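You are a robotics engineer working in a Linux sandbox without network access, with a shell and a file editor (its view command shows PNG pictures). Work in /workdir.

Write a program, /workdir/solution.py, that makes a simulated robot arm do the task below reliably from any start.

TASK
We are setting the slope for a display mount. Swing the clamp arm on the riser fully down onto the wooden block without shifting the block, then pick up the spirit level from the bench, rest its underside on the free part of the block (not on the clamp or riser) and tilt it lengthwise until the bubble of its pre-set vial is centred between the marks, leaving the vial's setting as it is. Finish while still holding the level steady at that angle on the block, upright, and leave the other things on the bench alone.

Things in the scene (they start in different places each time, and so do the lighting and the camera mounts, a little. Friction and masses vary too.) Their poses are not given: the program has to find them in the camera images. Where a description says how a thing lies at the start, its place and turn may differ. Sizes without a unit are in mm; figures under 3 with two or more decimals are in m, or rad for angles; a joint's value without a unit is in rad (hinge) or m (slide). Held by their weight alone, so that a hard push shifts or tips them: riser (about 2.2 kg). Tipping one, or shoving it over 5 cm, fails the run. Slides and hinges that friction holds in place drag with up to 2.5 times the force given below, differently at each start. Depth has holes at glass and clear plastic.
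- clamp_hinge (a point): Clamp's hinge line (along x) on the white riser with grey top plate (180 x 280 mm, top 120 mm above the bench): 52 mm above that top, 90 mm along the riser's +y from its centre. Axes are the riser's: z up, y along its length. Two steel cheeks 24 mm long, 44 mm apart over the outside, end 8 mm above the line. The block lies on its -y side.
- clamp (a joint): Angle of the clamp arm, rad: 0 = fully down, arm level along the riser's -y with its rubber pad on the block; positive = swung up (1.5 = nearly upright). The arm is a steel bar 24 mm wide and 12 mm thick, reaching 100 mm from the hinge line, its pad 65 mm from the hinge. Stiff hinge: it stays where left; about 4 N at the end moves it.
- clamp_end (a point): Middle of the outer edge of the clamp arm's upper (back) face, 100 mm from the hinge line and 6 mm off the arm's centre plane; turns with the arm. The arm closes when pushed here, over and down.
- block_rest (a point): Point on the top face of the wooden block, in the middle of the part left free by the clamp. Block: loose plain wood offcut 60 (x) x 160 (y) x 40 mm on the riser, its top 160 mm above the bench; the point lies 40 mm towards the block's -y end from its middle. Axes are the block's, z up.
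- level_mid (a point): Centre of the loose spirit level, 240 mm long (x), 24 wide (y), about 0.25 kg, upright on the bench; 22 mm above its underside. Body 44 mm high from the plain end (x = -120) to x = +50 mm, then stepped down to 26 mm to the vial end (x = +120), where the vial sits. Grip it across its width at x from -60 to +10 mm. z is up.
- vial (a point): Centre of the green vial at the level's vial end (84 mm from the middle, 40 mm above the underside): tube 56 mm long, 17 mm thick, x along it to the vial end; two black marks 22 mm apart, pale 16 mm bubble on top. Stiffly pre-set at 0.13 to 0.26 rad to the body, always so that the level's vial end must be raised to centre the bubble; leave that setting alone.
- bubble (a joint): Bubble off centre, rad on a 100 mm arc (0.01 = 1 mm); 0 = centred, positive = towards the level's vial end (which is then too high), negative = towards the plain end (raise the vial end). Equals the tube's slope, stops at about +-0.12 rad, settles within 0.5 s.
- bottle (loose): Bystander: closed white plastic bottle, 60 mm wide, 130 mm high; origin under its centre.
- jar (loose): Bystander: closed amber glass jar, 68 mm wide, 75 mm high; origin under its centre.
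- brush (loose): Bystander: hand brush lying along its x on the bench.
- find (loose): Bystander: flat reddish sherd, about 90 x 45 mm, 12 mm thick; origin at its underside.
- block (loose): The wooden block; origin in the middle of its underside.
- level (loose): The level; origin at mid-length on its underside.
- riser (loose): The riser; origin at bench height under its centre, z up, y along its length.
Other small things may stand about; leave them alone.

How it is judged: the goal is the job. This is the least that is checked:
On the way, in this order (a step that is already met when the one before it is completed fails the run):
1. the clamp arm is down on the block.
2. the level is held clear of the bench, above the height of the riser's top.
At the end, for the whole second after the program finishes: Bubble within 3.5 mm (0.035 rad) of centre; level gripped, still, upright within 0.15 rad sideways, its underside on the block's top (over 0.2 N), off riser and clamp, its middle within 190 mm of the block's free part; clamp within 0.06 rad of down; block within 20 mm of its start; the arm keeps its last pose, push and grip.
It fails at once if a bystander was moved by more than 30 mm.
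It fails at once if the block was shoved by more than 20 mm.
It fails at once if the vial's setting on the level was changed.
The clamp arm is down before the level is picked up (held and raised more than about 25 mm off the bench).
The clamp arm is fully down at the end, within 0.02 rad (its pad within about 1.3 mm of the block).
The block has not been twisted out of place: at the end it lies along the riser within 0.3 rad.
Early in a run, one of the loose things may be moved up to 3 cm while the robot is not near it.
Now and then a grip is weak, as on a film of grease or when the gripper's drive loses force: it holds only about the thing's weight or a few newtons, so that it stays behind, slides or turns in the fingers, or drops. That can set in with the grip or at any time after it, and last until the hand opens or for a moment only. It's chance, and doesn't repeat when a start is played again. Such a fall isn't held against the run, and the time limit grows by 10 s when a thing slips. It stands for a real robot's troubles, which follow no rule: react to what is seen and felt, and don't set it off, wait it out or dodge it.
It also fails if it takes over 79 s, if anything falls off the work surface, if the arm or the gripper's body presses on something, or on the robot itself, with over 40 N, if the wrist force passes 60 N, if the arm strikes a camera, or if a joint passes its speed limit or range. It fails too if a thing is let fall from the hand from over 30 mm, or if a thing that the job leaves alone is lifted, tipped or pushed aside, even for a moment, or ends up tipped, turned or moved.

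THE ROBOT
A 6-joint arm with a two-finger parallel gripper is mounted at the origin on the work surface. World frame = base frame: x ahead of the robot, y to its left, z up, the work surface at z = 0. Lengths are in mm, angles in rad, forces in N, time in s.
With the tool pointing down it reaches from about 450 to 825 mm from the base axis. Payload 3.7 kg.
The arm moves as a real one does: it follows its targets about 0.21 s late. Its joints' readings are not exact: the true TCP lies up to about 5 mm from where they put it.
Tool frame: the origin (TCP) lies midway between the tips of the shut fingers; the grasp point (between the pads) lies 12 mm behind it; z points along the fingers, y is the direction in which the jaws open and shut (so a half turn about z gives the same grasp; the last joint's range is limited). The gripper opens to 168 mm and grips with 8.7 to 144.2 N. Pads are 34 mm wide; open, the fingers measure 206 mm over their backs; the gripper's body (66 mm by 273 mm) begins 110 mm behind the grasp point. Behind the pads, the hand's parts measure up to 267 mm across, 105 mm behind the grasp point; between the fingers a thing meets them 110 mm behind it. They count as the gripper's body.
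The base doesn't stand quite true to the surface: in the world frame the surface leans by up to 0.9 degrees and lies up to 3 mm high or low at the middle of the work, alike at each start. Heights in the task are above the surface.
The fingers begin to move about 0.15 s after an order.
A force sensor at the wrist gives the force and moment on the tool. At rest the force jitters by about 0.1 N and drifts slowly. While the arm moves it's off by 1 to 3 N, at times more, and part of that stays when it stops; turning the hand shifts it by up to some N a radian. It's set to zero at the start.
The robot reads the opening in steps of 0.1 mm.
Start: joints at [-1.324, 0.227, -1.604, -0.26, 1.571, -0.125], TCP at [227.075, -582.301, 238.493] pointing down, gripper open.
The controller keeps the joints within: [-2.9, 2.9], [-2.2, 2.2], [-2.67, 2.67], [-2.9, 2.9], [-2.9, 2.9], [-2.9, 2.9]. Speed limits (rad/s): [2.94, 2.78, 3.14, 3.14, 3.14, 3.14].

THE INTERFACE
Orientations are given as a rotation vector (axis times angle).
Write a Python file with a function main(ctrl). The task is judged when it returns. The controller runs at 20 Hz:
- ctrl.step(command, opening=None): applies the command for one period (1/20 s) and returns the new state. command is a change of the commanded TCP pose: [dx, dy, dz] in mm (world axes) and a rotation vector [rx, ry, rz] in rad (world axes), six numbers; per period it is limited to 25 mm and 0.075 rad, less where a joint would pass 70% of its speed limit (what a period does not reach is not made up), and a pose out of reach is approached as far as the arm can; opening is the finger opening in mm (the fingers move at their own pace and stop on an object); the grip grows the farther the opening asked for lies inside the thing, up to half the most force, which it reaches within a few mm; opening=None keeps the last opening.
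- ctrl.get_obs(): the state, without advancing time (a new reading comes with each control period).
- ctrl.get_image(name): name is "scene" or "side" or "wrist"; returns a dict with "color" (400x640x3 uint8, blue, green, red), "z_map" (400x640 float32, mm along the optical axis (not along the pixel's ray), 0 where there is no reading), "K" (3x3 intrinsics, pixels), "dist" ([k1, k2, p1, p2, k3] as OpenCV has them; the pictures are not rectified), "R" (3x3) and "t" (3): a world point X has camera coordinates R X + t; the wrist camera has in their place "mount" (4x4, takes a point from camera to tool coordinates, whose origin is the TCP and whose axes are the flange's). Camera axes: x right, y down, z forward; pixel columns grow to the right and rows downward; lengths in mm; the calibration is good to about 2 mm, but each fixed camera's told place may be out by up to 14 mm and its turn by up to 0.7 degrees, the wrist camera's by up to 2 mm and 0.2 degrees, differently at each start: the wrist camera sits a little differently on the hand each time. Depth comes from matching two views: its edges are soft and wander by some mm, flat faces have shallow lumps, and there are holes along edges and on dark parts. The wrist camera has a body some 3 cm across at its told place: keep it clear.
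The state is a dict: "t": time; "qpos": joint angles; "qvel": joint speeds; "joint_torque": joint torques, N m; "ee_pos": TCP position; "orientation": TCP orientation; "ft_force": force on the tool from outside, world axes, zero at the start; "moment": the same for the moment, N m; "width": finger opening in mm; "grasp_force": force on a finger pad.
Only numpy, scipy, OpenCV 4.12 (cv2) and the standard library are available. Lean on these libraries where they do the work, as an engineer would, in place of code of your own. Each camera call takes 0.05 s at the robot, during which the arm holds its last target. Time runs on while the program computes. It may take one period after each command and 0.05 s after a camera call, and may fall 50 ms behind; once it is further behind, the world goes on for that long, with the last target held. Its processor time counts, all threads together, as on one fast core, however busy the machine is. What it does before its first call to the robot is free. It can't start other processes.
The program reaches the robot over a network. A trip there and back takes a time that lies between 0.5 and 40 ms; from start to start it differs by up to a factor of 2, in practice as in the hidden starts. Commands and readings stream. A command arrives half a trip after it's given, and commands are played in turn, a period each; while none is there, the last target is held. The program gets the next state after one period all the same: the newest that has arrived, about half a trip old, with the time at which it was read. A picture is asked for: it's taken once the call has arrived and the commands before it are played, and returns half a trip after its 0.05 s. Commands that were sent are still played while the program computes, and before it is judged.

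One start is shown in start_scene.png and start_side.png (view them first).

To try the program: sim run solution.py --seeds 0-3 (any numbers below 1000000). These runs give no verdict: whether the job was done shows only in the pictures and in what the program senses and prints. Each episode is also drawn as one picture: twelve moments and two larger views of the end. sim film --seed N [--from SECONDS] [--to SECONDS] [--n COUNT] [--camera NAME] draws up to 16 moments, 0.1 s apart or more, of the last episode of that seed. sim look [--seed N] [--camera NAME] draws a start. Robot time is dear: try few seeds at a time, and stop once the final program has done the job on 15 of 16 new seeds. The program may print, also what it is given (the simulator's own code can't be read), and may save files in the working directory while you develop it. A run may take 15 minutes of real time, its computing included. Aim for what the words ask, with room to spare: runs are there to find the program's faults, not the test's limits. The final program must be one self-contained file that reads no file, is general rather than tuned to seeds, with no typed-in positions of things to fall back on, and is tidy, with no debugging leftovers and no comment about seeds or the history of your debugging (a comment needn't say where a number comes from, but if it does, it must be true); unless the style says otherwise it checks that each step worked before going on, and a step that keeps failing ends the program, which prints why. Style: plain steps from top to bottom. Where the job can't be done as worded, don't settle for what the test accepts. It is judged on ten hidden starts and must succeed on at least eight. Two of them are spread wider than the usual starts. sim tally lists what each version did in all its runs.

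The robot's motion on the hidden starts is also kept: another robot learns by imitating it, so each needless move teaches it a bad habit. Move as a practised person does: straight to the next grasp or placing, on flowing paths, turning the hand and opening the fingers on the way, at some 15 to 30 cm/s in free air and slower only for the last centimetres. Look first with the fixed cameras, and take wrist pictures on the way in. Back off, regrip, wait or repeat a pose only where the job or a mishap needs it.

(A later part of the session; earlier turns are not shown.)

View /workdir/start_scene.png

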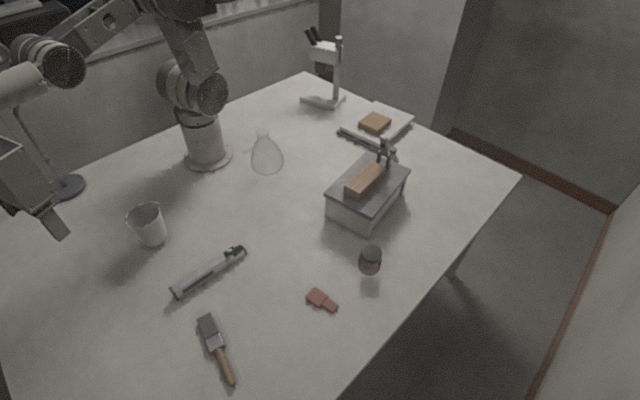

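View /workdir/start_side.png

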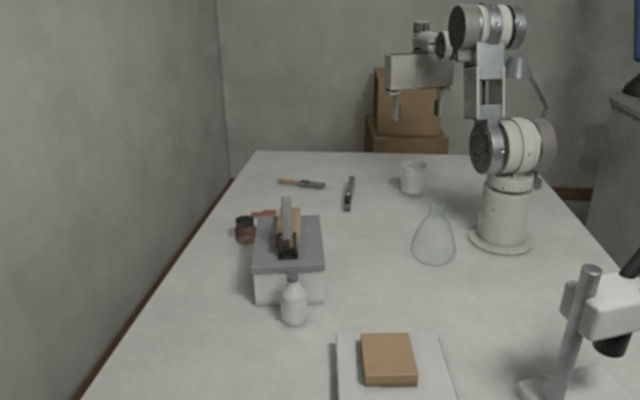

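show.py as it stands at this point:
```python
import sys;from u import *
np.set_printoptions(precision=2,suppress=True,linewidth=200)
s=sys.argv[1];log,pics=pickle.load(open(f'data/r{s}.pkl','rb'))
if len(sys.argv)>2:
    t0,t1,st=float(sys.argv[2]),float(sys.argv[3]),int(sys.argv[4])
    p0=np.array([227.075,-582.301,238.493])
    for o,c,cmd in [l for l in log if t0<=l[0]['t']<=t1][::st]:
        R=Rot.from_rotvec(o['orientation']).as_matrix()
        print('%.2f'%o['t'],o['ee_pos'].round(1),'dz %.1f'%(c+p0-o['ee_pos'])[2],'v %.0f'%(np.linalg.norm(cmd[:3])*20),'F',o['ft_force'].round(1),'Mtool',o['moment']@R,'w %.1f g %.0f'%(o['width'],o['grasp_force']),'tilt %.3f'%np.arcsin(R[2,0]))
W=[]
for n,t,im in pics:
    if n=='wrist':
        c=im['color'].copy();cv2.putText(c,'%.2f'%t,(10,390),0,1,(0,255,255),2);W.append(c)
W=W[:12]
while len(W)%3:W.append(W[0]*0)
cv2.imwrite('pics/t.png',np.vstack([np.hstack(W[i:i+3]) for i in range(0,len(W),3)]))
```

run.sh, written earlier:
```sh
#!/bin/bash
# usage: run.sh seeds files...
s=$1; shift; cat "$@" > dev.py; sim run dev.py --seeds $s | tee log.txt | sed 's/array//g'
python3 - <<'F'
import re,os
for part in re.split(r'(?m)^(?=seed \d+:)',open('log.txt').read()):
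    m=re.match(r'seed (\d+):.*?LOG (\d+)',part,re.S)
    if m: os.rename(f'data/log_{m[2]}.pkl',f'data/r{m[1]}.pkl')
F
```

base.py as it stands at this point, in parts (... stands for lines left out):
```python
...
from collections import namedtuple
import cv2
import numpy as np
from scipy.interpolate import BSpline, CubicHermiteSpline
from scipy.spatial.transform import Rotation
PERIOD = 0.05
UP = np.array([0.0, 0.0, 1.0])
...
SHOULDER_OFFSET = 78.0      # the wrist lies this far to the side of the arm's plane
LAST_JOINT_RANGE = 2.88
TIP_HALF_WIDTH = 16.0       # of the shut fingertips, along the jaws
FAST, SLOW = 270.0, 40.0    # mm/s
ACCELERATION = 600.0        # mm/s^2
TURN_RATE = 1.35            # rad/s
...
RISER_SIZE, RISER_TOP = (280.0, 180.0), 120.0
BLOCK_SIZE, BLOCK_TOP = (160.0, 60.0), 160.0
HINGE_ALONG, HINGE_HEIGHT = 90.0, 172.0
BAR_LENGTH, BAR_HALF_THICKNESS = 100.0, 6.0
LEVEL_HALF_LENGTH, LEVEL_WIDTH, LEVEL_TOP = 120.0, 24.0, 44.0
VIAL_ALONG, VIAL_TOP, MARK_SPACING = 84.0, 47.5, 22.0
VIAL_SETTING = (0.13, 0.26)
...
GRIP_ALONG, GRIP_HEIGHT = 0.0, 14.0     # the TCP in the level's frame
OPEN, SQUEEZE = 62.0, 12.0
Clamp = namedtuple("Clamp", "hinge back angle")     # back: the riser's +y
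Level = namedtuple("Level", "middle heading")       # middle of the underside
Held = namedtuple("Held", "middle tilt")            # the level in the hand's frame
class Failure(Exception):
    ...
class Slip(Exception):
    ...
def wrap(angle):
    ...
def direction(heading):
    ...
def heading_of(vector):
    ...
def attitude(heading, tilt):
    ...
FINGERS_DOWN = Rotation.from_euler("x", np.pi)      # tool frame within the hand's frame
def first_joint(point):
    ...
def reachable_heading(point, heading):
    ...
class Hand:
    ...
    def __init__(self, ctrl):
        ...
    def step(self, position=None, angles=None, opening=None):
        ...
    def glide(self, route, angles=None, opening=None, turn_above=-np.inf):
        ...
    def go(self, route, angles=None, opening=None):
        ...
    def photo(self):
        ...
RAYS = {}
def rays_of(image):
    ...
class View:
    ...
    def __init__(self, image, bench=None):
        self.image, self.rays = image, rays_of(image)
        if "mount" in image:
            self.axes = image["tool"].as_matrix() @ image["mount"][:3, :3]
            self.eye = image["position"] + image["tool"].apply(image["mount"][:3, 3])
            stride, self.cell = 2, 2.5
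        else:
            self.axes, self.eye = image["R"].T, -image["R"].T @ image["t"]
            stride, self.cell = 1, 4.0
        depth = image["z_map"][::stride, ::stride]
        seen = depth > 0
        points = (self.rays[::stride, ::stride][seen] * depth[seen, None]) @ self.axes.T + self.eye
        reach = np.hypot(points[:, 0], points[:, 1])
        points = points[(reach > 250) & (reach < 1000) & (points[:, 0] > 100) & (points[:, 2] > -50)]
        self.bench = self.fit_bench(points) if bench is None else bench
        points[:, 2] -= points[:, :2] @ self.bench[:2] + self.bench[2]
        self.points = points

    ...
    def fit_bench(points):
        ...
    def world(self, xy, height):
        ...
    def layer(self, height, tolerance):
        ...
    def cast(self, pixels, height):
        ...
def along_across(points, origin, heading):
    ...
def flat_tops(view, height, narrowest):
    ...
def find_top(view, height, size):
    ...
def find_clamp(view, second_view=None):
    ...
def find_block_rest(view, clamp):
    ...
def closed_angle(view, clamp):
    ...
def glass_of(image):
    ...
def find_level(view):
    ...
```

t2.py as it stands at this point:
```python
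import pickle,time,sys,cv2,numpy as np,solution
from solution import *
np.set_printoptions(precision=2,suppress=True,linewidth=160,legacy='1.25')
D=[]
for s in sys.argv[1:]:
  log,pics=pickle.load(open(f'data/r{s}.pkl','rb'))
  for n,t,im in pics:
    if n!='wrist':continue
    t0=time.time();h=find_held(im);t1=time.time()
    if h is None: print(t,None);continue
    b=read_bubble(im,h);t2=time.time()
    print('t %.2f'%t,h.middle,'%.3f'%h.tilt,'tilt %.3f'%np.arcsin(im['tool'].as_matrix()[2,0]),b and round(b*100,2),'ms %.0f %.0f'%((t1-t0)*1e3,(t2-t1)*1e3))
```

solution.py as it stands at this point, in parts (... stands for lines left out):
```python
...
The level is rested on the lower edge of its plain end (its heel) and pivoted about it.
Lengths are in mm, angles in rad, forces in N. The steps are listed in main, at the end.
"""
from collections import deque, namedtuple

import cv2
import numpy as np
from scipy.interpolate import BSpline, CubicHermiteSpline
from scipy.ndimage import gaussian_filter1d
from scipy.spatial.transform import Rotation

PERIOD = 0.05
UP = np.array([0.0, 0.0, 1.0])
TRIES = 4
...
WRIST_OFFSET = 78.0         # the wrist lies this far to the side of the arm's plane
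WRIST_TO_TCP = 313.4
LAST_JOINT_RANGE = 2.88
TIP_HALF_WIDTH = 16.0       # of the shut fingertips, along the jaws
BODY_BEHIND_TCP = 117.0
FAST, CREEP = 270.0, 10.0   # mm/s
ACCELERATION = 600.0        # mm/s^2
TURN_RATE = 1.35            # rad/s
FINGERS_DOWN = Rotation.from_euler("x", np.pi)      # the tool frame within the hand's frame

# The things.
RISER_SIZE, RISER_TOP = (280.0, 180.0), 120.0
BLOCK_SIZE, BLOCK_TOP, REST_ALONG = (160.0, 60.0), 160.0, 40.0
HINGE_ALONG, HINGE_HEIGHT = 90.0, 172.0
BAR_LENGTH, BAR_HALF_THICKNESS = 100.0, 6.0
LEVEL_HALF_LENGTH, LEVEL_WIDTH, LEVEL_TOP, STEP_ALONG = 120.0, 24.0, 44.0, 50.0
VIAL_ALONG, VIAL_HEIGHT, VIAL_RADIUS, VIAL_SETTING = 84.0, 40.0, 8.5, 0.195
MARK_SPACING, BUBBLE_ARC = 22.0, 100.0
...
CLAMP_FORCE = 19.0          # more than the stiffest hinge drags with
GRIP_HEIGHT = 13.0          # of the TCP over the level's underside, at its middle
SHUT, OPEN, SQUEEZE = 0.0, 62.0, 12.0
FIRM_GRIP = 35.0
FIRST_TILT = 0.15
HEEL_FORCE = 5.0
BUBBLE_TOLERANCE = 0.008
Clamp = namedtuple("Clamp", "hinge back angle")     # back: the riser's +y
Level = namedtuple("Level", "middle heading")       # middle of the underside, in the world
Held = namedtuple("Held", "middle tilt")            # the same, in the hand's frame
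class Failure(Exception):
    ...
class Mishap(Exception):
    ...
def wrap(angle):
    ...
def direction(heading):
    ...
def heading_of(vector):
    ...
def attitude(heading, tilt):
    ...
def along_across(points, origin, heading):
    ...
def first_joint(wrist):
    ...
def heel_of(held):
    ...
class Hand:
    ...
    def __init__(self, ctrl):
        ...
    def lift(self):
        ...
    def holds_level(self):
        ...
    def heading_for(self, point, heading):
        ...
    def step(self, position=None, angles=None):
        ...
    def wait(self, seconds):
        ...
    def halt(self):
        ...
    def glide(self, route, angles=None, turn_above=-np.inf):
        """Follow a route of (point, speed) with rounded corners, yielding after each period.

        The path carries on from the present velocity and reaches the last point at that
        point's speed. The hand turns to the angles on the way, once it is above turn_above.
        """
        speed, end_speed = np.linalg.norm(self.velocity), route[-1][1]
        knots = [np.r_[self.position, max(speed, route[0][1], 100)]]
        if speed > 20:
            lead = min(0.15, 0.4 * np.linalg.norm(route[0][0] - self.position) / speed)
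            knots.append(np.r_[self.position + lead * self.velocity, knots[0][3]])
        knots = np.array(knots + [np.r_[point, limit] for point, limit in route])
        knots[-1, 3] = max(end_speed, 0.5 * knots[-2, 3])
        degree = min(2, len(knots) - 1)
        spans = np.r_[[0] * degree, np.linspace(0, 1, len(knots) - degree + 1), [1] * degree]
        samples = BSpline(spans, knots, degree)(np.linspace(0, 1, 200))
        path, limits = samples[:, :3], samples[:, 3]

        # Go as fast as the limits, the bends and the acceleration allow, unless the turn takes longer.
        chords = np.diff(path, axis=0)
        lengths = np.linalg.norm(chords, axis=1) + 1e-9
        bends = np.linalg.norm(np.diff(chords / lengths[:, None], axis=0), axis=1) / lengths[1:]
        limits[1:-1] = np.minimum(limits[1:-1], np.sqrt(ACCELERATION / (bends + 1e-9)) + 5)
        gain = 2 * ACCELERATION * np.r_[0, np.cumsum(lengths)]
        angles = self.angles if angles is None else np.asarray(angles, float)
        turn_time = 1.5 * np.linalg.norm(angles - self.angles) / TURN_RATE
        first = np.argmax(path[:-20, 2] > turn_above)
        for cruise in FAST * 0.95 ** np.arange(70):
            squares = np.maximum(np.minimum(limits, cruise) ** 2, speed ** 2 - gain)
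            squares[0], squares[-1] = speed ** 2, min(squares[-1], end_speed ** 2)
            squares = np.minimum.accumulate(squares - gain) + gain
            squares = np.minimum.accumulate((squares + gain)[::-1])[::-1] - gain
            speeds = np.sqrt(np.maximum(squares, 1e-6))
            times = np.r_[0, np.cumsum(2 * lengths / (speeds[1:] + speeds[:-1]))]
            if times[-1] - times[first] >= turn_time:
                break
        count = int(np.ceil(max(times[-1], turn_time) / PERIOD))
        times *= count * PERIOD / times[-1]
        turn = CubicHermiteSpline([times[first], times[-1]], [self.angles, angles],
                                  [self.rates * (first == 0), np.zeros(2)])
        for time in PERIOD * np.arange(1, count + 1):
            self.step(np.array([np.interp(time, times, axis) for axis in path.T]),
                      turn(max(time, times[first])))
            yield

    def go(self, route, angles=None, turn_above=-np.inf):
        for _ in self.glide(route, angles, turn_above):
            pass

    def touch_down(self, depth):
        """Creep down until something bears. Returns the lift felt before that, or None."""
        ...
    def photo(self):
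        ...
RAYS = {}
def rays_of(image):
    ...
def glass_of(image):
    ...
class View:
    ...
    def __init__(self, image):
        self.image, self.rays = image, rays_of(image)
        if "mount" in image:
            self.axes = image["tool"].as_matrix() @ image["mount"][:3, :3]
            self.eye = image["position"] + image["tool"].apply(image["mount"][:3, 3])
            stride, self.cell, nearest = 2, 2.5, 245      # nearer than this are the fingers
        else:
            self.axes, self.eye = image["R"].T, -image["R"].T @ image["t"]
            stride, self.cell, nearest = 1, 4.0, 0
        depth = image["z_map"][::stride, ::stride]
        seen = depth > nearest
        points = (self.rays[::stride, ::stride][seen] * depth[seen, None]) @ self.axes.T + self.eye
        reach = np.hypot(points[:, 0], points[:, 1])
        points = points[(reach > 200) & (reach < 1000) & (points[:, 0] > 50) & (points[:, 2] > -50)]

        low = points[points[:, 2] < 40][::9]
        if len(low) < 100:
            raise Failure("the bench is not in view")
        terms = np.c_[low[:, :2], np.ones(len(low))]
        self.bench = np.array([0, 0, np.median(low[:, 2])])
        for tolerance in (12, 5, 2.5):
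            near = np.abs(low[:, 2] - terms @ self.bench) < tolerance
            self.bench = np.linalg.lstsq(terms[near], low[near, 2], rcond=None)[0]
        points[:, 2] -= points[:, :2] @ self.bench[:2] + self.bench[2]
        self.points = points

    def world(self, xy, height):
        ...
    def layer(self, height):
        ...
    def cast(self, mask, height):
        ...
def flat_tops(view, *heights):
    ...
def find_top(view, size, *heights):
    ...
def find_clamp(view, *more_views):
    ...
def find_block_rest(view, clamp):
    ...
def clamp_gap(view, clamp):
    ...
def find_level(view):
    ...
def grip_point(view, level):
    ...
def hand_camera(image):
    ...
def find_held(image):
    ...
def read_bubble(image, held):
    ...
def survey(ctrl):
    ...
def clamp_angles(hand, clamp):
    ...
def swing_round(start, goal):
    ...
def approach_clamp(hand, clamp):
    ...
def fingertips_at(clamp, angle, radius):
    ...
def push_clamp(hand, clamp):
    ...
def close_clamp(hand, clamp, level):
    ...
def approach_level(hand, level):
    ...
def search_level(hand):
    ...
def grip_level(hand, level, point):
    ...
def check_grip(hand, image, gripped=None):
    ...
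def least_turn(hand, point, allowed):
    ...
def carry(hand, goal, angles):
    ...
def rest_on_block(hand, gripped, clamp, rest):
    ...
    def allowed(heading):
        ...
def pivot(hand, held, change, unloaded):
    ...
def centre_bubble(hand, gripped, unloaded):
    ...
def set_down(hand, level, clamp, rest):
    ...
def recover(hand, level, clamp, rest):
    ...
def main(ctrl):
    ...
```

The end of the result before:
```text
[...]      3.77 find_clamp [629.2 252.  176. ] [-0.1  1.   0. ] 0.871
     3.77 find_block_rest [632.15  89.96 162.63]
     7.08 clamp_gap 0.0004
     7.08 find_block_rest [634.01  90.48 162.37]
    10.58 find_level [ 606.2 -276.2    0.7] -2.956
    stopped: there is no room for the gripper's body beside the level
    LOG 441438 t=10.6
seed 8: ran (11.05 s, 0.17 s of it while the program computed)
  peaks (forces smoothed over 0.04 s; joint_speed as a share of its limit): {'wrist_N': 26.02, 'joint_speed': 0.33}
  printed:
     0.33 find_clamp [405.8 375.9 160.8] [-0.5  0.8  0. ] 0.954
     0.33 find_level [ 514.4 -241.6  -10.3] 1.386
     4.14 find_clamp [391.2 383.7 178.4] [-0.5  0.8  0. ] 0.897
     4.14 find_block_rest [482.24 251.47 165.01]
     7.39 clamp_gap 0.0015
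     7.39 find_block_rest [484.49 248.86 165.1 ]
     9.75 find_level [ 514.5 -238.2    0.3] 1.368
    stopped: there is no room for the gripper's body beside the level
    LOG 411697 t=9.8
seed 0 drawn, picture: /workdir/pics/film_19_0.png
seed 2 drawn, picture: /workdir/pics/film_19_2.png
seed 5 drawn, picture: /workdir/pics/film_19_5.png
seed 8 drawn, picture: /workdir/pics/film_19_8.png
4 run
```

```bash
cd /workdir; python3 - <<'E'
s=open('solution.py').read()
s=s.replace('''            stride, self.cell, nearest = 2, 2.5, 245      # nearer than this are the fingers
''','''            stride, self.cell = 2, 2.5
''').replace("stride, self.cell, nearest = 1, 4.0, 0","stride, self.cell = 1, 4.0").replace('''        seen = depth > nearest
''','''        hand = ((depth > 0) & (depth < 240)).astype(np.uint8)       # left out with its soft edges
        seen = (depth > 0) & (cv2.dilate(hand, np.ones((7, 7), np.uint8)) == 0)
''')
open('solution.py','w').write(s)
E
cat > t3.py <<'E'
import pickle,sys,numpy as np
from solution import *
np.set_printoptions(precision=1,suppress=True,linewidth=160,legacy='1.25')
for s in sys.argv[1:]:
  log,pics=pickle.load(open(f'data/r{s}.pkl','rb'))
  W=[im for n,t,im in pics if n=='wrist' and 'tool' in im]
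  c=find_clamp(View(W[0]));v=View(W[1]);print(s,c,find_block_rest(View(W[0]),c),clamp_gap(v,c),find_block_rest(v,c))
  v=View(W[2]);l=find_level(v)
  along,across=along_across(v.points,l.middle,l.heading)
  print('   ',W[2]['position']-l.middle,np.sort(v.points[(np.abs(along) < 38) & (np.abs(across) < 142), 2])[[-1,-3,-10,-30]],grip_point(v,l)-l.middle)
E
python3 t3.py 0 1 2 5 8
```

```text
0 Clamp(hinge=array([568.5, 214.1, 176.9]), back=array([0.3, 0.9, 0. ]), angle=1.0785025123629857) [520.3  64.9 163.4] 0.0010959933794514386 [521.7  64.5 164.2]
    [-13.6  21.8 204.7] [113.3 105.7  46.1  45.3] [ 0.  0. 13.]
1 Clamp(hinge=array([645.9, 305.6, 178.4]), back=array([-0.,  1.,  0.]), angle=1.0729566259457632) [644.7 144.6 164.9] -0.001959538642972851 [644.9 144.  165.8]
    [-12.1  22.1 201.7] [46.1 45.8 45.5 45. ] [ 0.  0. 13.]
2 Clamp(hinge=array([631.1, 231.9, 176.7]), back=array([-0.1,  1. ,  0. ]), angle=0.9756540694244725) [640.1  74.2 163.6] -0.0019962268398232234 [640.1  73.6 163.6]
    [-14.7   7.5 211. ] [46.1 46.  45.7 45.2] [ 0.  0. 13.]
5 Clamp(hinge=array([628.8, 252. , 175.9]), back=array([-0.1,  1. ,  0. ]), angle=0.8700310084077127) [631.2  89.9 162.6] 0.0005209198212022595 [634.1  90.7 162.4]
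    [ 23.6 -15.1 203.7] [46.  46.  45.5 45.1] [ 0.  0. 13.]
8 Clamp(hinge=array([391.1, 383.8, 178.4]), back=array([-0.5,  0.8,  0. ]), angle=0.8951762258176343) [482.1 252.3 165. ] 0.0015473167220311462 [483.7 249.6 165.1]
    [  0.6   3.9 202.3] [46.5 46.  45.7 45.3] [ 0.  0. 13.]
```

```bash
cd /workdir; ./run.sh 0,2,5,8 solution.py harness.py
```

```text
seed 0: ran (20.47 s, 0.17 s of it while the program computed)
  peaks (forces smoothed over 0.04 s; joint_speed as a share of its limit): {'wrist_N': 30.11, 'joint_speed': 0.46}
  printed:
     0.34 find_clamp [563.6 209.9 191.2] [0.3 0.9 0. ] 1.142
     0.34 find_level [ 541.5 -125.9   14.6] 2.618
     3.50 find_clamp [568.1 213.5 176.9] [0.3 0.9 0. ] 1.081
     3.50 find_block_rest [520.96  64.53 163.44]
     7.27 clamp_gap 0.0037
     7.27 find_block_rest [522.36  63.6  164.18]
    10.68 find_level [ 555.6 -148.     2.2] 2.61
    10.68 grip_point [ 555.59 -147.98   15.18]
    12.53 find_held [  0.1   0.1 -14.8] 0.007
    13.04 find_held [ -0.   -0.1 -14.8] 0.008
    17.15 find_held [ -0.2  -0.  -14.8] 0.008
    18.11 find_held [  0.1   0.  -14.8] 0.004
    18.11 read_bubble 0.0297
    19.17 find_held [  0.   -0.2 -14.8] 0.003
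    19.17 read_bubble -0.0054
    done: bubble -0.5 mm off centre, tilt 0.120 rad, 6.6 N on the block
    LOG 434235 t=19.2
seed 2: ran (16.16 s, 0.27 s of it while the program computed)
  peaks (forces smoothed over 0.04 s; joint_speed as a share of its limit): {'wrist_N': 23.95, 'joint_speed': 0.26}
  printed:
     0.33 find_clamp [628.2 236.2 176. ] [-0.1  1.   0. ] 0.985
     0.33 find_level [ 547.  -153.9   -2.4] -0.949
     3.73 find_clamp [631.5 231.6 176.7] [-0.1  1.   0. ] 0.976
     3.73 find_block_rest [640.98  74.88 163.59]
     7.13 clamp_gap -0.0043
     7.13 find_block_rest [639.87  72.39 163.52]
     8.63 find_level [ 563.7 -157.3    2.4] -0.968
     8.63 grip_point [ 563.67 -157.3    15.36]
    10.29 find_held [ -2.1  -0.3 -15.4] -0.008
    10.79 find_held [ -2.1  -0.1 -15.4] -0.006
    12.45 find_held [ -2.4   0.  -15.5] -0.007
    13.45 find_held [ -2.4   0.  -15.5] -0.012
    13.45 read_bubble -0.0614
    14.76 find_held [ -2.6  -0.1 -15.4] -0.01
    14.76 read_bubble -0.0051
    done: bubble -0.5 mm off centre, tilt 0.211 rad, 5.2 N on the block
    LOG 431566 t=14.8
seed 5: ran (18.93 s, 0.45 s of it while the program computed)
  peaks (forces smoothed over 0.04 s; joint_speed as a share of its limit): {'wrist_N': 24.93, 'joint_speed': 0.35}
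  printed:
     0.36 find_clamp [622.2 245.3 173.9] [-0.1  1.   0. ] 0.867
     0.36 find_level [ 630.1 -294.2    1. ] -2.946
     3.81 find_clamp [628.5 252.3 176. ] [-0.1  1.   0. ] 0.868
     3.81 find_block_rest [632.64  90.   162.63]
     7.12 clamp_gap 0.0015
     7.12 find_block_rest [633.71  90.62 162.4 ]
    10.62 find_level [ 606.6 -275.9    0.6] -2.955
    10.62 grip_point [ 606.6  -275.92   13.65]
    12.42 find_held [ -0.9  -0.2 -15.1] 0.003
    12.98 find_held [ -0.5  -0.2 -15. ] 0.004
    15.03 find_held [ -0.8  -0.1 -15.1] 0.005
    15.93 find_held [ -1.2  -0.1 -15. ] -0.0
    15.93 read_bubble -0.1036
    17.49 find_held [ -1.1  -0.2 -15. ] -0.001
    17.49 read_bubble -0.0054
    done: bubble -0.5 mm off centre, tilt 0.254 rad, 6.0 N on the block
    LOG 441438 t=17.5
seed 8: ran (18.05 s, 0.16 s of it while the program computed)
  peaks (forces smoothed over 0.04 s; joint_speed as a share of its limit): {'wrist_N': 25.71, 'joint_speed': 0.33}
  printed:
     0.32 find_clamp [405.8 375.9 160.8] [-0.5  0.8  0. ] 0.95
     0.32 find_level [ 514.4 -241.6  -10.3] 1.386
     4.12 find_clamp [391.1 384.8 178.5] [-0.5  0.8  0. ] 0.888
     4.12 find_block_rest [482.76 251.76 165.06]
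     7.38 clamp_gap -0.0017
     7.38 find_block_rest [483.6  249.87 165.11]
     9.73 find_level [ 514.5 -238.2    0.3] 1.365
     9.73 grip_point [ 514.53 -238.22   13.29]
    11.33 find_held [ -0.4   1.  -13.3] 0.008
    11.83 find_held [ -0.4   1.1 -13.2] 0.008
    14.89 find_held [ -0.4   1.1 -13.3] 0.007
    15.84 find_held [ -0.3   1.  -13.3] 0.002
    15.84 read_bubble -0.0067
    16.75 find_held [ -0.4   1.1 -13.3] 0.001
    16.75 read_bubble -0.0046
    done: bubble -0.5 mm off centre, tilt 0.157 rad, 6.6 N on the block
    LOG 411697 t=16.8
seed 0 drawn, picture: /workdir/pics/film_23_0.png
seed 2 drawn, picture: /workdir/pics/film_23_2.png
seed 5 drawn, picture: /workdir/pics/film_23_5.png
seed 8 drawn, picture: /workdir/pics/film_23_8.png
4 run
```

View /workdir/pics/film_23_0.png

View /workdir/pics/film_23_8.png

```bash
cd /workdir; python3 show.py 0 11.5 20 2
```

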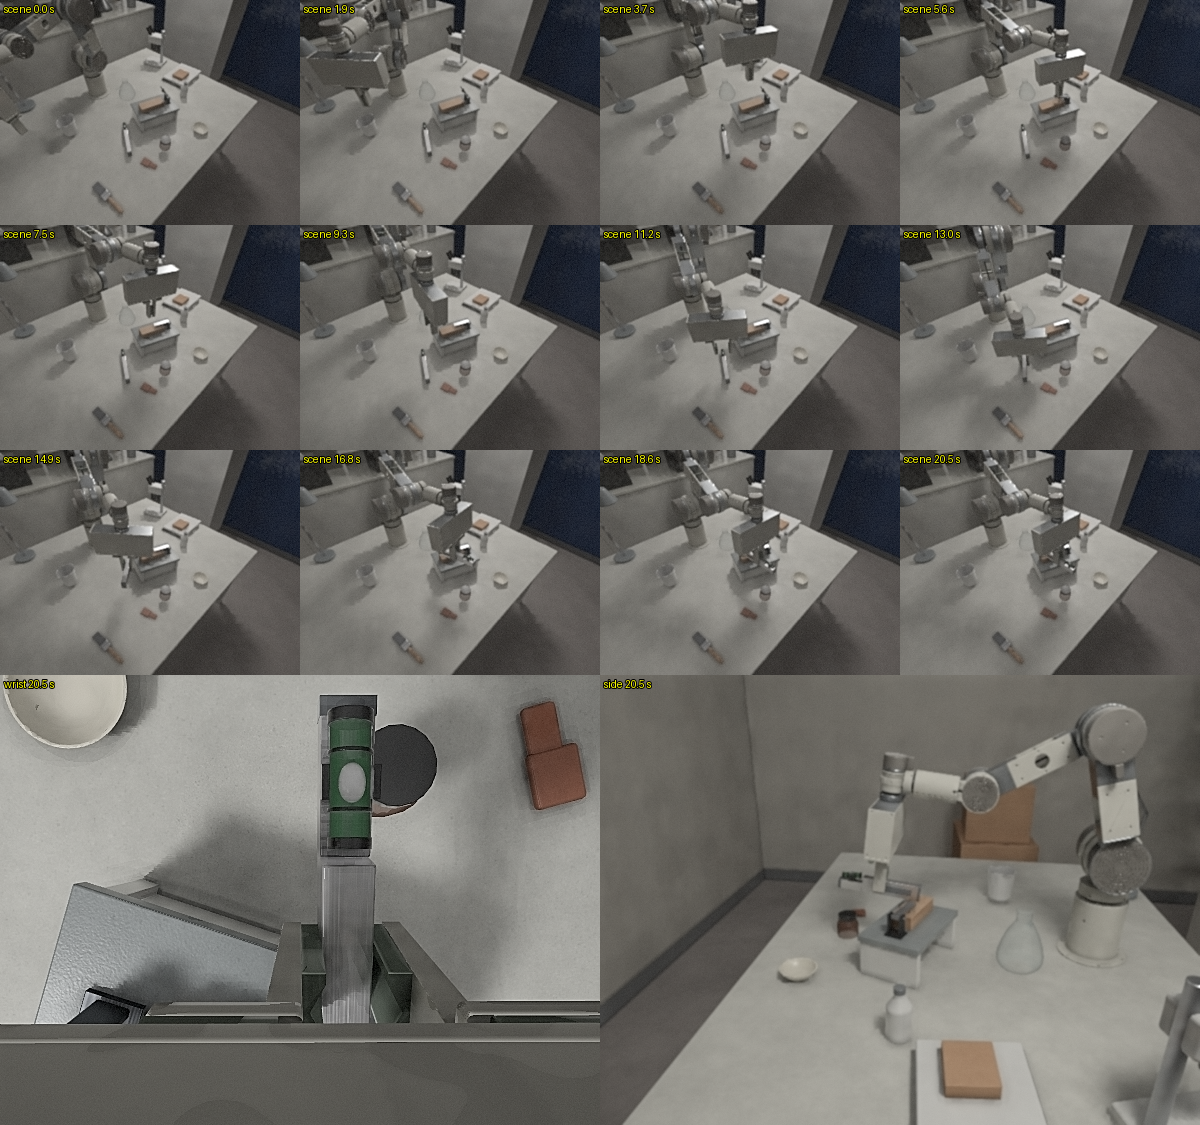

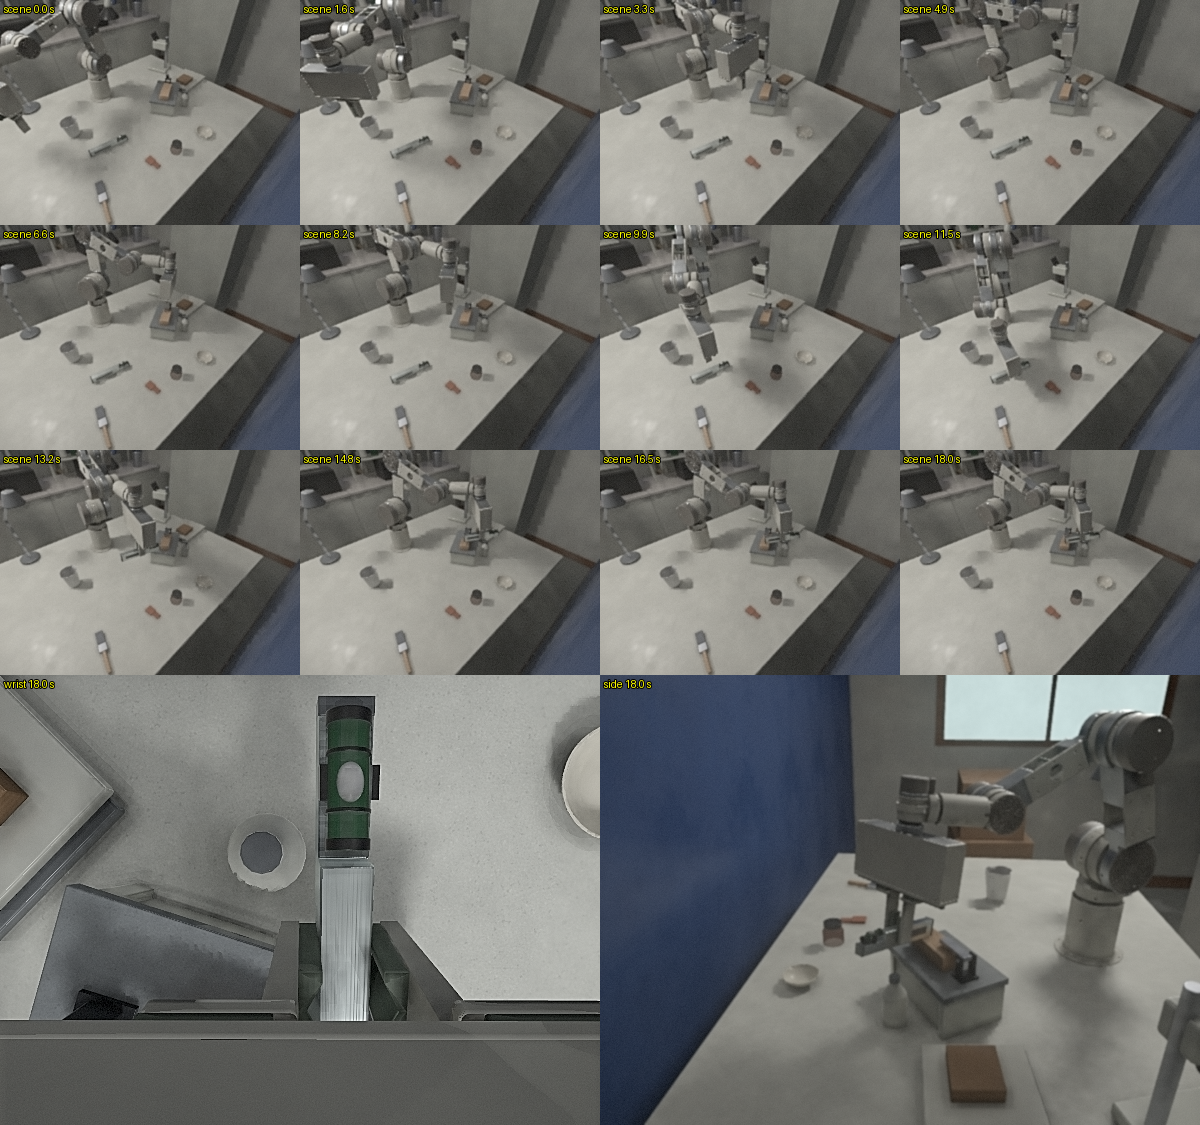

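```text
11.53 [ 555.4 -147.7   84.7] dz -30.1 v 125 F [-0.  -2.8 -1.4] Mtool [ 0.04 -0.06 -0.02] w 62.1 g 0 tilt 0.001
11.62 [ 555.5 -148.1   69.6] dz -26.3 v 108 F [-0.2 -2.9  0.2] Mtool [ 0.05 -0.04 -0.01] w 62.1 g 0 tilt 0.001
11.72 [ 555.6 -148.2   56.5] dz -22.7 v 92 F [ 0.3 -3.   0.5] Mtool [ 0.05 -0.03 -0.01] w 62.1 g 0 tilt 0.001
11.82 [ 555.6 -148.2   45. ] dz -19.5 v 79 F [-0.8 -2.7 -0. ] Mtool [ 0.04 -0.03 -0.02] w 62.1 g 0 tilt 0.001
11.93 [ 555.5 -148.2   35.1] dz -16.5 v 65 F [ 0.8 -3.  -0.1] Mtool [ 0.04 -0.04 -0.01] w 62.1 g 0 tilt 0.001
12.03 [ 555.6 -148.2   26.8] dz -11.1 v 17 F [ 0.2 -2.8 -0.7] Mtool [ 0.04 -0.05 -0.02] w 62.1 g 0 tilt 0.001
12.12 [ 555.3 -148.1   20.3] dz -4.6 v 0 F [ 0.5 -2.6 -0.8] Mtool [ 0.05 -0.04 -0.02] w 62.1 g 0 tilt 0.002
12.22 [ 555.2 -148.    17. ] dz -1.3 v 0 F [-0.  -2.2 -0.6] Mtool [ 0.04 -0.02 -0.01] w 59.4 g 0 tilt 0.002
12.32 [ 555.7 -148.3   16.7] dz -1.0 v 0 F [ 0.1 -2.  -0.1] Mtool [ 0.04 -0.04 -0.01] w 46.3 g 0 tilt -0.000
12.43 [ 556.2 -148.4   16.9] dz -1.2 v 0 F [ 0.1 -2.1  0. ] Mtool [ 0.04 -0.03 -0.01] w 31.1 g 0 tilt -0.002
12.58 [ 556.4 -148.5   16.9] dz 0.4 v 32 F [-1.5 -1.2  7.7] Mtool [ 0.14  0.49 -0.02] w 23.8 g 72 tilt -0.002
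12.68 [ 556.4 -148.5   16.9] dz 5.5 v 70 F [ 1.7 -2.7  2.6] Mtool [-0.09 -0.38 -0.02] w 23.8 g 72 tilt -0.002
12.78 [ 555.1 -148.    17.3] dz 14.5 v 96 F [ 0.2 -2.2 -2. ] Mtool [-0.   -0.25 -0.02] w 23.8 g 72 tilt 0.002
12.88 [ 553.6 -147.3   21.3] dz 20.1 v 96 F [-0.8 -1.9 -3.9] Mtool [ 0.04  0.02 -0.01] w 23.8 g 72 tilt 0.006
12.98 [ 554.4 -147.6   30.5] dz 20.5 v 96 F [ 0.1 -2.8 -2.4] Mtool [ 0.04 -0.02 -0.03] w 23.8 g 72 tilt 0.003
13.14 [ 556.7 -148.5   46.7] dz 13.9 v 96 F [ 0.7 -3.2 -0.9] Mtool [ 0.03 -0.1  -0.01] w 23.8 g 72 tilt -0.003
13.24 [ 556.2 -147.9   52.8] dz 17.3 v 96 F [ 0.1 -2.2 -3.1] Mtool [ 0.05 -0.03 -0.01] w 23.8 g 72 tilt -0.001
13.34 [ 555.6 -147.    59.7] dz 20.0 v 96 F [ 0.3 -2.3 -3.1] Mtool [ 0.05  0.   -0.02] w 23.8 g 72 tilt 0.002
13.44 [ 556.2 -146.5   69.1] dz 20.2 v 96 F [-0.3 -1.6 -2.1] Mtool [ 0.04 -0.03 -0.01] w 23.8 g 72 tilt 0.001
13.54 [ 556.9 -145.9   79.2] dz 19.7 v 96 F [ 0.  -1.6 -2.5] Mtool [ 0.04 -0.04 -0.01] w 23.8 g 72 tilt -0.000
13.64 [ 557.3 -145.    88.8] dz 19.5 v 96 F [-0.4 -2.3 -2.8] Mtool [ 0.04 -0.04 -0.03] w 23.8 g 72 tilt -0.001
13.74 [ 557.6 -144.    98.3] dz 19.5 v 96 F [-0.4 -2.1 -2.2] Mtool [ 0.04 -0.04 -0.02] w 23.8 g 72 tilt -0.001
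13.84 [ 558.1 -142.9  107.8] dz 19.5 v 96 F [-0.4 -2.7 -2.1] Mtool [ 0.05 -0.03 -0.02] w 23.8 g 72 tilt -0.001
13.94 [ 558.6 -141.5  117.3] dz 19.4 v 96 F [-0.6 -2.4 -2.4] Mtool [ 0.06 -0.03 -0.01] w 23.8 g 72 tilt -0.001
14.04 [ 559.2 -140.   126.7] dz 19.3 v 96 F [-0.  -1.9 -2.3] Mtool [ 0.05 -0.03 -0.02] w 23.8 g 72 tilt -0.001
14.14 [ 559.9 -138.2  136.2] dz 19.2 v 96 F [ 0.2 -1.8 -2.6] Mtool [ 0.04 -0.03 -0.02] w 23.8 g 72 tilt -0.001
14.24 [ 560.7 -136.2  145.5] dz 19.0 v 96 F [-0.1 -2.5 -2.6] Mtool [ 0.05 -0.03 -0.01] w 23.8 g 72 tilt -0.001
14.34 [ 561.5 -134.   154.8] dz 18.8 v 96 F [ 0.1 -2.3 -2.2] Mtool [ 0.05 -0.04 -0.02] w 23.8 g 72 tilt -0.001
14.44 [ 562.5 -131.5  164. ] dz 18.6 v 96 F [ 0.1 -2.  -3.4] Mtool [ 0.05 -0.03 -0.03] w 23.8 g 72 tilt -0.000
14.54 [ 563.6 -128.8  173.1] dz 18.3 v 96 F [ 0.1 -2.5 -2.4] Mtool [ 0.05 -0.03 -0.02] w 23.8 g 72 tilt 0.000
14.64 [ 564.8 -125.7  182.1] dz 17.8 v 96 F [ 0.  -2.7 -2.5] Mtool [ 0.06 -0.05 -0.03] w 23.8 g 72 tilt 0.002
14.74 [ 566.2 -122.2  190.9] dz 17.1 v 96 F [-0.3 -2.8 -2.4] Mtool [ 0.06 -0.05 -0.03] w 23.8 g 72 tilt 0.004
14.84 [ 567.9 -118.1  199.5] dz 16.1 v 96 F [-0.7 -2.  -3. ] Mtool [ 0.06 -0.07 -0.02] w 23.8 g 72 tilt 0.008
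14.94 [ 569.8 -113.3  207.5] dz 14.8 v 96 F [-1.  -3.1 -2.3] Mtool [ 0.06 -0.08 -0.02] w 23.8 g 72 tilt 0.012
15.04 [ 572.  -107.8  215.1] dz 13.3 v 96 F [-1.1 -2.7 -2.3] Mtool [ 0.06 -0.11 -0.03] w 23.8 g 72 tilt 0.016
15.14 [ 574.5 -101.6  221.9] dz 11.6 v 96 F [-1.5 -2.1 -2.2] Mtool [ 0.06 -0.12 -0.02] w 23.8 g 72 tilt 0.021
15.24 [577.2 -94.8 228. ] dz 9.9 v 96 F [ 0.1 -1.8 -2.8] Mtool [ 0.04 -0.15 -0.02] w 23.8 g 72 tilt 0.027
15.34 [580.1 -87.4 233.3] dz 8.0 v 96 F [-1.2 -2.7 -3.1] Mtool [ 0.04 -0.17 -0.03] w 23.8 g 72 tilt 0.033
15.44 [583.3 -79.6 237.9] dz 5.9 v 96 F [-0.1 -2.5 -1.6] Mtool [ 0.05 -0.19 -0.02] w 23.8 g 72 tilt 0.040
15.54 [586.6 -71.4 241.8] dz 3.9 v 96 F [-1.3 -2.9 -2.2] Mtool [ 0.04 -0.21 -0.02] w 23.8 g 72 tilt 0.046
15.64 [589.8 -62.8 244.4] dz 2.5 v 96 F [ 0.1 -3.1 -2.1] Mtool [ 0.04 -0.22 -0.02] w 23.8 g 72 tilt 0.054
15.74 [593.1 -54.1 246.2] dz 1.3 v 96 F [ 0.1 -2.  -2.1] Mtool [ 0.09 -0.27 -0.03] w 23.8 g 72 tilt 0.061
15.84 [597.3 -45.5 248.1] dz -0.6 v 96 F [-0.4 -1.4 -2. ] Mtool [ 0.01 -0.27 -0.02] w 23.8 g 72 tilt 0.068
15.94 [600.8 -36.7 248.5] dz -1.3 v 96 F [-1.2 -1.7 -2.7] Mtool [ 0.03 -0.32 -0.02] w 23.8 g 72 tilt 0.076
16.04 [604.3 -27.8 248.5] dz -2.1 v 96 F [-0.6 -2.5 -1.9] Mtool [ 0.02 -0.34 -0.02] w 23.8 g 72 tilt 0.083
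16.14 [607.8 -19.  248.4] dz -3.0 v 96 F [-0.7 -1.6 -2.8] Mtool [ 0.02 -0.38 -0.02] w 23.8 g 72 tilt 0.091
16.24 [611.5  -9.7 248.3] dz -4.3 v 96 F [-0.7 -1.9 -2.9] Mtool [ 0.05 -0.36 -0.01] w 23.8 g 72 tilt 0.099
16.34 [615.1  -0.7 247.9] dz -5.8 v 96 F [-0.8 -2.  -2.2] Mtool [ 0.02 -0.42  0.  ] w 23.8 g 72 tilt 0.107
16.44 [618.6   8.1 246.5] dz -6.9 v 96 F [-2.9 -2.3 -2.4] Mtool [ 0.03 -0.43 -0.01] w 23.8 g 72 tilt 0.114
16.54 [622.1  16.9 244.6] dz -8.2 v 96 F [-2.1 -0.7 -2.5] Mtool [ 0.03 -0.45 -0.  ] w 23.8 g 72 tilt 0.120
16.64 [625.5  25.6 242.1] dz -10.1 v 96 F [-1.3 -0.6 -2. ] Mtool [ 0.03 -0.47 -0.01] w 23.8 g 72 tilt 0.125
16.74 [628.9  34.  238.9] dz -12.5 v 96 F [-1.4 -0.2 -2.1] Mtool [ 0.03 -0.48 -0.01] w 23.8 g 72 tilt 0.131
16.84 [632.1  42.  234.6] dz -15.5 v 96 F [-0.6 -0.3 -2.1] Mtool [ 0.04 -0.49 -0.01] w 23.8 g 72 tilt 0.135
16.94 [634.9  49.2 228.9] dz -18.7 v 96 F [-1.1 -0.8 -2.5] Mtool [ 0.06 -0.48  0.  ] w 23.8 g 72 tilt 0.139
17.04 [637.1  54.9 221.7] dz -18.2 v 54 F [-1.  -0.7 -1.3] Mtool [ 0.1  -0.48 -0.  ] w 23.8 g 72 tilt 0.142
17.20 [638.4  59.6 209.3] dz -7.5 v 10 F [-0.9 -0.3 -3.7] Mtool [ 0.08 -0.53 -0.  ] w 23.8 g 72 tilt 0.142
17.30 [638.5  60.  205. ] dz -4.3 v 10 F [-1.8 -0.2 -3.2] Mtool [ 0.04 -0.55 -0.  ] w 23.8 g 72 tilt 0.142
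17.40 [639.   59.8 203.4] dz -3.7 v 10 F [-1.5 -0.6 -2.6] Mtool [ 0.   -0.53 -0.  ] w 23.8 g 72 tilt 0.144
17.50 [639.1  59.7 202.3] dz -3.6 v 10 F [-1.4 -0.6 -2.5] Mtool [-0.   -0.53 -0.01] w 23.8 g 72 tilt 0.144
17.60 [639.   59.8 200.8] dz -3.1 v 10 F [-1.4 -0.4 -3. ] Mtool [ 0.01 -0.54 -0.  ] w 23.8 g 72 tilt 0.144
17.70 [638.9  59.9 199.4] dz -2.6 v 10 F [-1.7 -0.4 -2.6] Mtool [ 0.02 -0.54 -0.01] w 23.8 g 72 tilt 0.143
17.80 [638.8  60.  198.1] dz -2.4 v 10 F [-1.3 -0.3 -2.3] Mtool [ 0.02 -0.53 -0.01] w 23.8 g 72 tilt 0.143
17.90 [638.8  60.1 197. ] dz -2.2 v 10 F [-1.3 -0.1 -2.6] Mtool [ 0.02 -0.52 -0.  ] w 23.8 g 72 tilt 0.143
18.00 [638.9  60.1 196. ] dz -2.3 v 10 F [-1.4 -0.3  0.3] Mtool [ 0.02 -0.74 -0.01] w 23.8 g 72 tilt 0.143
18.16 [639.2  60.1 195.4] dz -0.6 v 3 F [-2.  -0.6  5.5] Mtool [-0.03 -1.39 -0.02] w 23.8 g 72 tilt 0.144
18.26 [639.2  60.1 195.4] dz -1.5 v 11 F [-1.9 -0.6  5.9] Mtool [-0.04 -1.35 -0.03] w 23.8 g 72 tilt 0.144
18.36 [639.2  60.  195.2] dz -2.5 v 12 F [ 0.3 -0.7  5.6] Mtool [-0.04 -0.57 -0.03] w 23.8 g 72 tilt 0.141
18.46 [639.3  60.1 194.4] dz -2.6 v 8 F [ 0.1 -0.7  4.6] Mtool [-0.   -0.51 -0.  ] w 23.8 g 72 tilt 0.134
18.56 [639.6  60.  193.2] dz -1.5 v 1 F [-0.7 -0.5  6.2] Mtool [ 0.01 -0.82 -0.01] w 23.8 g 72 tilt 0.125
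18.66 [639.9  60.  192.3] dz -0.5 v 1 F [-0.6 -0.9  6.5] Mtool [-0.11 -1.07 -0.05] w 23.8 g 72 tilt 0.119
18.76 [640.  60. 192.] dz -0.1 v 1 F [-0.8 -0.8  6.5] Mtool [-0.11 -1.02 -0.06] w 23.8 g 72 tilt 0.116
18.86 [639.9  60.  192. ] dz 0.0 v 1 F [-0.2 -0.7  5.2] Mtool [-0.09 -0.72 -0.05] w 23.8 g 72 tilt 0.115
18.96 [639.9  60.  192.1] dz 0.0 v 1 F [ 0.2 -0.9  4.4] Mtool [-0.08 -0.53 -0.05] w 23.8 g 72 tilt 0.114
19.06 [639.8  60.  192. ] dz 0.1 v 0 F [ 0.2 -0.7  4.3] Mtool [-0.01 -0.51 -0.01] w 23.8 g 72 tilt 0.114
```

```bash
cd /workdir; python3 - <<'E'
s=open('solution.py').read()
s=s.replace("from scipy.interpolate import BSpline, CubicHermiteSpline","from scipy.interpolate import BSpline")
s=s.replace("TURN_RATE = 1.35 ","TURN_RATE = 1.4  ")
s=s.replace("turn_time = 1.5 * np.linalg.norm(angles - self.angles) / TURN_RATE","turn_time = np.linalg.norm(angles - self.angles) / (0.8 * TURN_RATE)")
s=s.replace("            squares = np.maximum(np.minimum(limits, cruise) ** 2, speed ** 2 - gain)\n","            limits[first:] = np.minimum(limits[first:], cruise)\n            squares = np.maximum(limits ** 2, speed ** 2 - gain)\n")
a=s.index("        count = int(np.ceil(max(times[-1]");b=s.index("    def go(self")
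s=s[:a]+'''        count = int(np.ceil(max(times[-1], times[first] + turn_time) / PERIOD))
        times *= count * PERIOD / times[-1]
        ticks = PERIOD * np.arange(1, count + 1)
        phase = (ticks - PERIOD / 2 - times[first]) / (times[-1] - times[first])
        turned = np.cumsum(np.clip(np.minimum(phase, 1 - phase), 1e-9, 0.2))    # ramps up, holds, ramps down
        start = self.angles
        for tick, share in zip(ticks, turned / turned[-1]):
            self.step(np.array([np.interp(tick, times, axis) for axis in path.T]),
                      start + share * (angles - start))
            yield

'''+s[b:]
open('solution.py','w').write(s)
E
./run.sh 20-27 solution.py harness.py | grep -v -e find_block -e grip_point
```

```text
seed 20: ran (32.31 s, 0.15 s of it while the program computed)
  peaks (forces smoothed over 0.04 s; joint_speed as a share of its limit): {'wrist_N': 30.55, 'joint_speed': 0.3}
  printed:
     0.31 find_clamp [505.2 223.2 171.9] [0.2 1.  0. ] 1.205
     0.31 find_level [ 575.6 -327.2   -2.4] 0.615
     3.41 find_clamp [498.8 231.4 178.8] [0.2 1.  0. ] 1.133
     7.32 clamp_gap 0.0015
     9.37 find_level [ 569.6 -346.8    2.6] 0.601
    11.02 find_held [ -0.2   0.4 -15.4] -0.0
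    11.53 find_held [ -0.7   0.3 -34.4] -0.001
    gripping anew: the grip is weak
    15.47 find_level [ 568.3 -343.7    2.8] 0.6
    16.43 find_level [ 568.4 -344.2    2.7] 0.605
    18.13 find_held [ -1.2   0.2 -15.3] -0.002
    18.63 find_held [ -0.9   0.3 -32.9] 0.0
    gripping anew: the grip is weak
    22.58 find_level [ 563.5 -343.7    2.8] 0.605
    23.54 find_level [ 566.5 -342.4    2.7] 0.606
    25.24 find_held [ -1.1   0.1 -15.3] -0.0
    25.74 find_held [ -1.1   0.3 -15.3] 0.0
    28.25 find_held [ -1.2   0.1 -15.3] -0.001
    29.20 find_held [ -1.4   0.1 -15.3] -0.005
    29.20 read_bubble 0.0031
    30.10 find_held [ -1.3   0.3 -15.3] -0.006
    30.10 read_bubble -0.0034
    31.01 find_held [ -1.3   0.2 -15.2] -0.006
    31.01 read_bubble 0.0001
    done: bubble +0.0 mm off centre, tilt 0.150 rad, 4.9 N on the block
    LOG 473523 t=31.0
seed 21: ran (16.87 s, 0.34 s of it while the program computed)
  peaks (forces smoothed over 0.04 s; joint_speed as a share of its limit): {'wrist_N': 31.36, 'joint_speed': 0.44}
  printed:
     0.40 find_clamp [587.1 103.5 185.6] [0.6 0.8 0. ] 1.214
     0.40 find_level [ 458.2 -380.1    7.6] 0.607
     3.25 find_clamp [584.2 105.4 175.7] [0.6 0.8 0. ] 1.275
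     7.21 clamp_gap -0.0054
     9.01 find_level [ 472.5 -403.7    1.8] 0.591
    10.81 find_held [  0.1   0.1 -15. ] 0.001
    11.32 find_held [  0.4   0.  -15. ] 0.002
    13.57 find_held [  0.2   0.1 -14.9] -0.0
    14.62 find_held [ -0.2   0.1 -14.9] -0.005
    14.62 read_bubble -0.0046
    15.53 find_held [ -0.    0.1 -14.9] -0.007
    15.53 read_bubble -0.0034
    done: bubble -0.3 mm off centre, tilt 0.155 rad, 6.3 N on the block
    LOG 465029 t=15.5
seed 22: ran (16.84 s, 0.31 s of it while the program computed)
  peaks (forces smoothed over 0.04 s; joint_speed as a share of its limit): {'wrist_N': 26.16, 'joint_speed': 0.27}
  printed:
     0.41 find_clamp [557.9  83.9 168.6] [-0.2  1.   0. ] 0.765
     0.41 find_level [ 402.  -312.1   -4.3] -0.551
     3.26 find_clamp [569.2  75.7 174.7] [-0.2  1.   0. ] 0.871
     6.32 clamp_gap -0.0026
     7.97 find_level [ 436.  -336.     1.1] -0.574
     8.42 find_level [ 435.  -335.8    1. ] -0.575
    10.03 find_held [ -2.3   0.  -15. ] -0.006
    10.53 find_held [ -2.5   0.  -15.1] -0.005
    12.62 find_held [ -2.5   0.1 -15.1] -0.008
    13.58 find_held [ -2.7   0.1 -15.1] -0.011
    13.58 read_bubble -0.0207
    14.58 find_held [ -2.8   0.  -15.1] -0.011
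    14.58 read_bubble -0.0031
    15.48 find_held [ -2.6   0.1 -15.1] -0.009
    15.48 read_bubble 0.0020
    done: bubble +0.2 mm off centre, tilt 0.174 rad, 5.1 N on the block
    LOG 419326 t=15.5
seed 23: ran (16.12 s, 0.33 s of it while the program computed)
  peaks (forces smoothed over 0.04 s; joint_speed as a share of its limit): {'wrist_N': 27.04, 'joint_speed': 0.32}
  printed:
     0.38 find_clamp [615.1 159.5 172.9] [-0.  1.  0.] 1.119
     0.38 find_level [ 504.9 -205.6   -2.1] -1.359
     3.52 find_clamp [619.3 154.  177.7] [-0.  1.  0.] 1.157
     7.38 clamp_gap -0.0015
     8.83 find_level [ 517.8 -234.2    3.6] -1.365
    10.54 find_held [ -1.4   0.  -15.1] -0.007
    11.04 find_held [ -1.    0.1 -15.1] -0.006
    12.64 find_held [ -1.2   0.2 -15.1] -0.009
    13.60 find_held [ -1.6   0.3 -15.1] -0.012
    13.60 read_bubble -0.0342
    14.70 find_held [ -1.4   0.1 -15. ] -0.012
    14.70 read_bubble -0.0040
    done: bubble -0.4 mm off centre, tilt 0.184 rad, 5.2 N on the block
    LOG 398057 t=14.7
seed 24: ran (28.39 s, 0.12 s of it while the program computed)
  peaks (forces smoothed over 0.04 s; joint_speed as a share of its limit): {'wrist_N': 28.13, 'joint_speed': 0.34}
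  printed:
     0.23 find_clamp [647.5 142.2 161.7] [0.3 0.9 0. ] 1.16
     0.28 find_level [ 461.2 -304.1   -9. ] -2.554
     3.33 find_clamp [657.8 140.6 175.9] [0.3 0.9 0. ] 1.162
     7.18 clamp_gap -0.0010
     9.24 find_level [ 456.4 -335.9   -0.1] -2.55
    10.89 find_held [ -2.2   1.9 -13.7] 0.003
    11.39 find_held [ -2.2   1.8 -31.6] 0.003
    gripping anew: the grip is weak
    15.35 find_level [ 456.4 -334.7    1.7] -2.554
    16.30 find_level [ 457.2 -334.6    1.6] -2.547
    18.01 find_held [ -0.6   2.1 -15.3] 0.002
    18.51 find_held [ -1.1   2.  -15.3] 0.001
    gripping anew: the grip is weak
    18.92 find_held [ -0.6   1.9 -15.3] 0.003
    21.37 find_held [ -0.8   2.6 -13.9] 0.005
    21.97 find_held [ -0.4   2.  -13.3] 0.0
    22.48 find_held [ -0.3   2.  -13.3] 0.001
    24.32 find_held [ -0.2   2.  -13.3] 0.003
    25.13 find_held [ -1.5   2.  -15.9] -0.015
    25.13 read_bubble 0.0199
    26.13 find_held [ -1.5   2.  -15.9] -0.016
    26.13 read_bubble -0.0119
    27.09 find_held [ -1.4   2.  -15.9] -0.013
    27.09 read_bubble -0.0005
    done: bubble -0.1 mm off centre, tilt 0.142 rad, 6.2 N on the block
    LOG 441675 t=27.1
seed 25: ran (16.08 s, 0.3 s of it while the program computed)
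  peaks (forces smoothed over 0.04 s; joint_speed as a share of its limit): {'wrist_N': 29.3, 'joint_speed': 0.25}
  printed:
     0.33 find_clamp [664.9 152.2 164.5] [0.3 0.9 0. ] 0.896
     0.33 find_level [ 544.1 -211.4   -8.8] -1.478
     3.48 find_clamp [669.3 159.  177.8] [0.3 0.9 0. ] 0.892
     7.08 clamp_gap -0.0007
     8.58 find_level [ 564.1 -222.8    3.1] -1.465
    10.23 find_held [ -2.1   1.7 -15.7] -0.008
    10.74 find_held [ -2.1   1.7 -15.7] -0.007
    12.24 find_held [ -2.2   1.8 -15.7] -0.007
    13.29 find_held [ -2.7   2.  -15.7] -0.012
    13.29 read_bubble -0.0704
    14.65 find_held [ -2.3   1.8 -15.7] -0.009
    14.65 read_bubble -0.0053
    done: bubble -0.5 mm off centre, tilt 0.220 rad, 4.5 N on the block
    LOG 402813 t=14.7
seed 26: ran (9.52 s, 0.25 s of it while the program computed)
  peaks (forces smoothed over 0.04 s; joint_speed as a share of its limit): {'wrist_N': 27.6, 'joint_speed': 0.23}
  printed:
     0.36 find_clamp [540.5 105.  166.3] [0.4 0.9 0. ] 1.058
     0.36 find_level [ 400.1 -221.7   -8. ] -0.354
     3.11 find_clamp [544.9  96.  176.4] [0.4 0.9 0. ] 1.088
     6.77 clamp_gap -0.0044
     8.17 find_level [ 423.2 -219.9    2.8] -0.367
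    stopped: there is no room for the gripper's body beside the level
    LOG 426271 t=8.2
seed 27: ran (18.33 s, 0.05 s of it while the program computed)
  peaks (forces smoothed over 0.04 s; joint_speed as a share of its limit): {'wrist_N': 30.77, 'joint_speed': 0.2}
  printed:
     0.21 find_clamp [456.4 325.6 168.6] [-0.1  1.   0. ] 1.032
     0.21 find_level [ 553.9 -313.7   -9.4] 0.048
     3.72 find_clamp [450.8 325.  177.3] [-0.1  1.   0. ] 0.976
     7.17 clamp_gap 0.0021
     9.52 find_level [ 560.7 -349.4    0.8] 0.035
    11.18 find_held [ -3.1  -0.9 -15.2] -0.0
    11.68 find_held [ -2.7  -1.  -15.2] -0.001
    14.53 find_held [ -2.7  -1.  -15.2] 0.001
    15.53 find_held [ -3.1  -0.9 -15.1] -0.007
    15.53 read_bubble -0.0941
    17.03 find_held [ -3.   -0.9 -15.1] -0.007
    17.03 read_bubble -0.0078
    done: bubble -0.8 mm off centre, tilt 0.244 rad, 4.3 N on the block
    LOG 413905 t=17.0
seed 20 drawn, picture: /workdir/pics/film_31_20.png
seed 21 drawn, picture: /workdir/pics/film_31_21.png
seed 22 drawn, picture: /workdir/pics/film_31_22.png
seed 23 drawn, picture: /workdir/pics/film_31_23.png
seed 24 drawn, picture: /workdir/pics/film_31_24.png
seed 25 drawn, picture: /workdir/pics/film_31_25.png
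seed 26 drawn, picture: /workdir/pics/film_31_26.png
seed 27 drawn, picture: /workdir/pics/film_31_27.png
8 run
```

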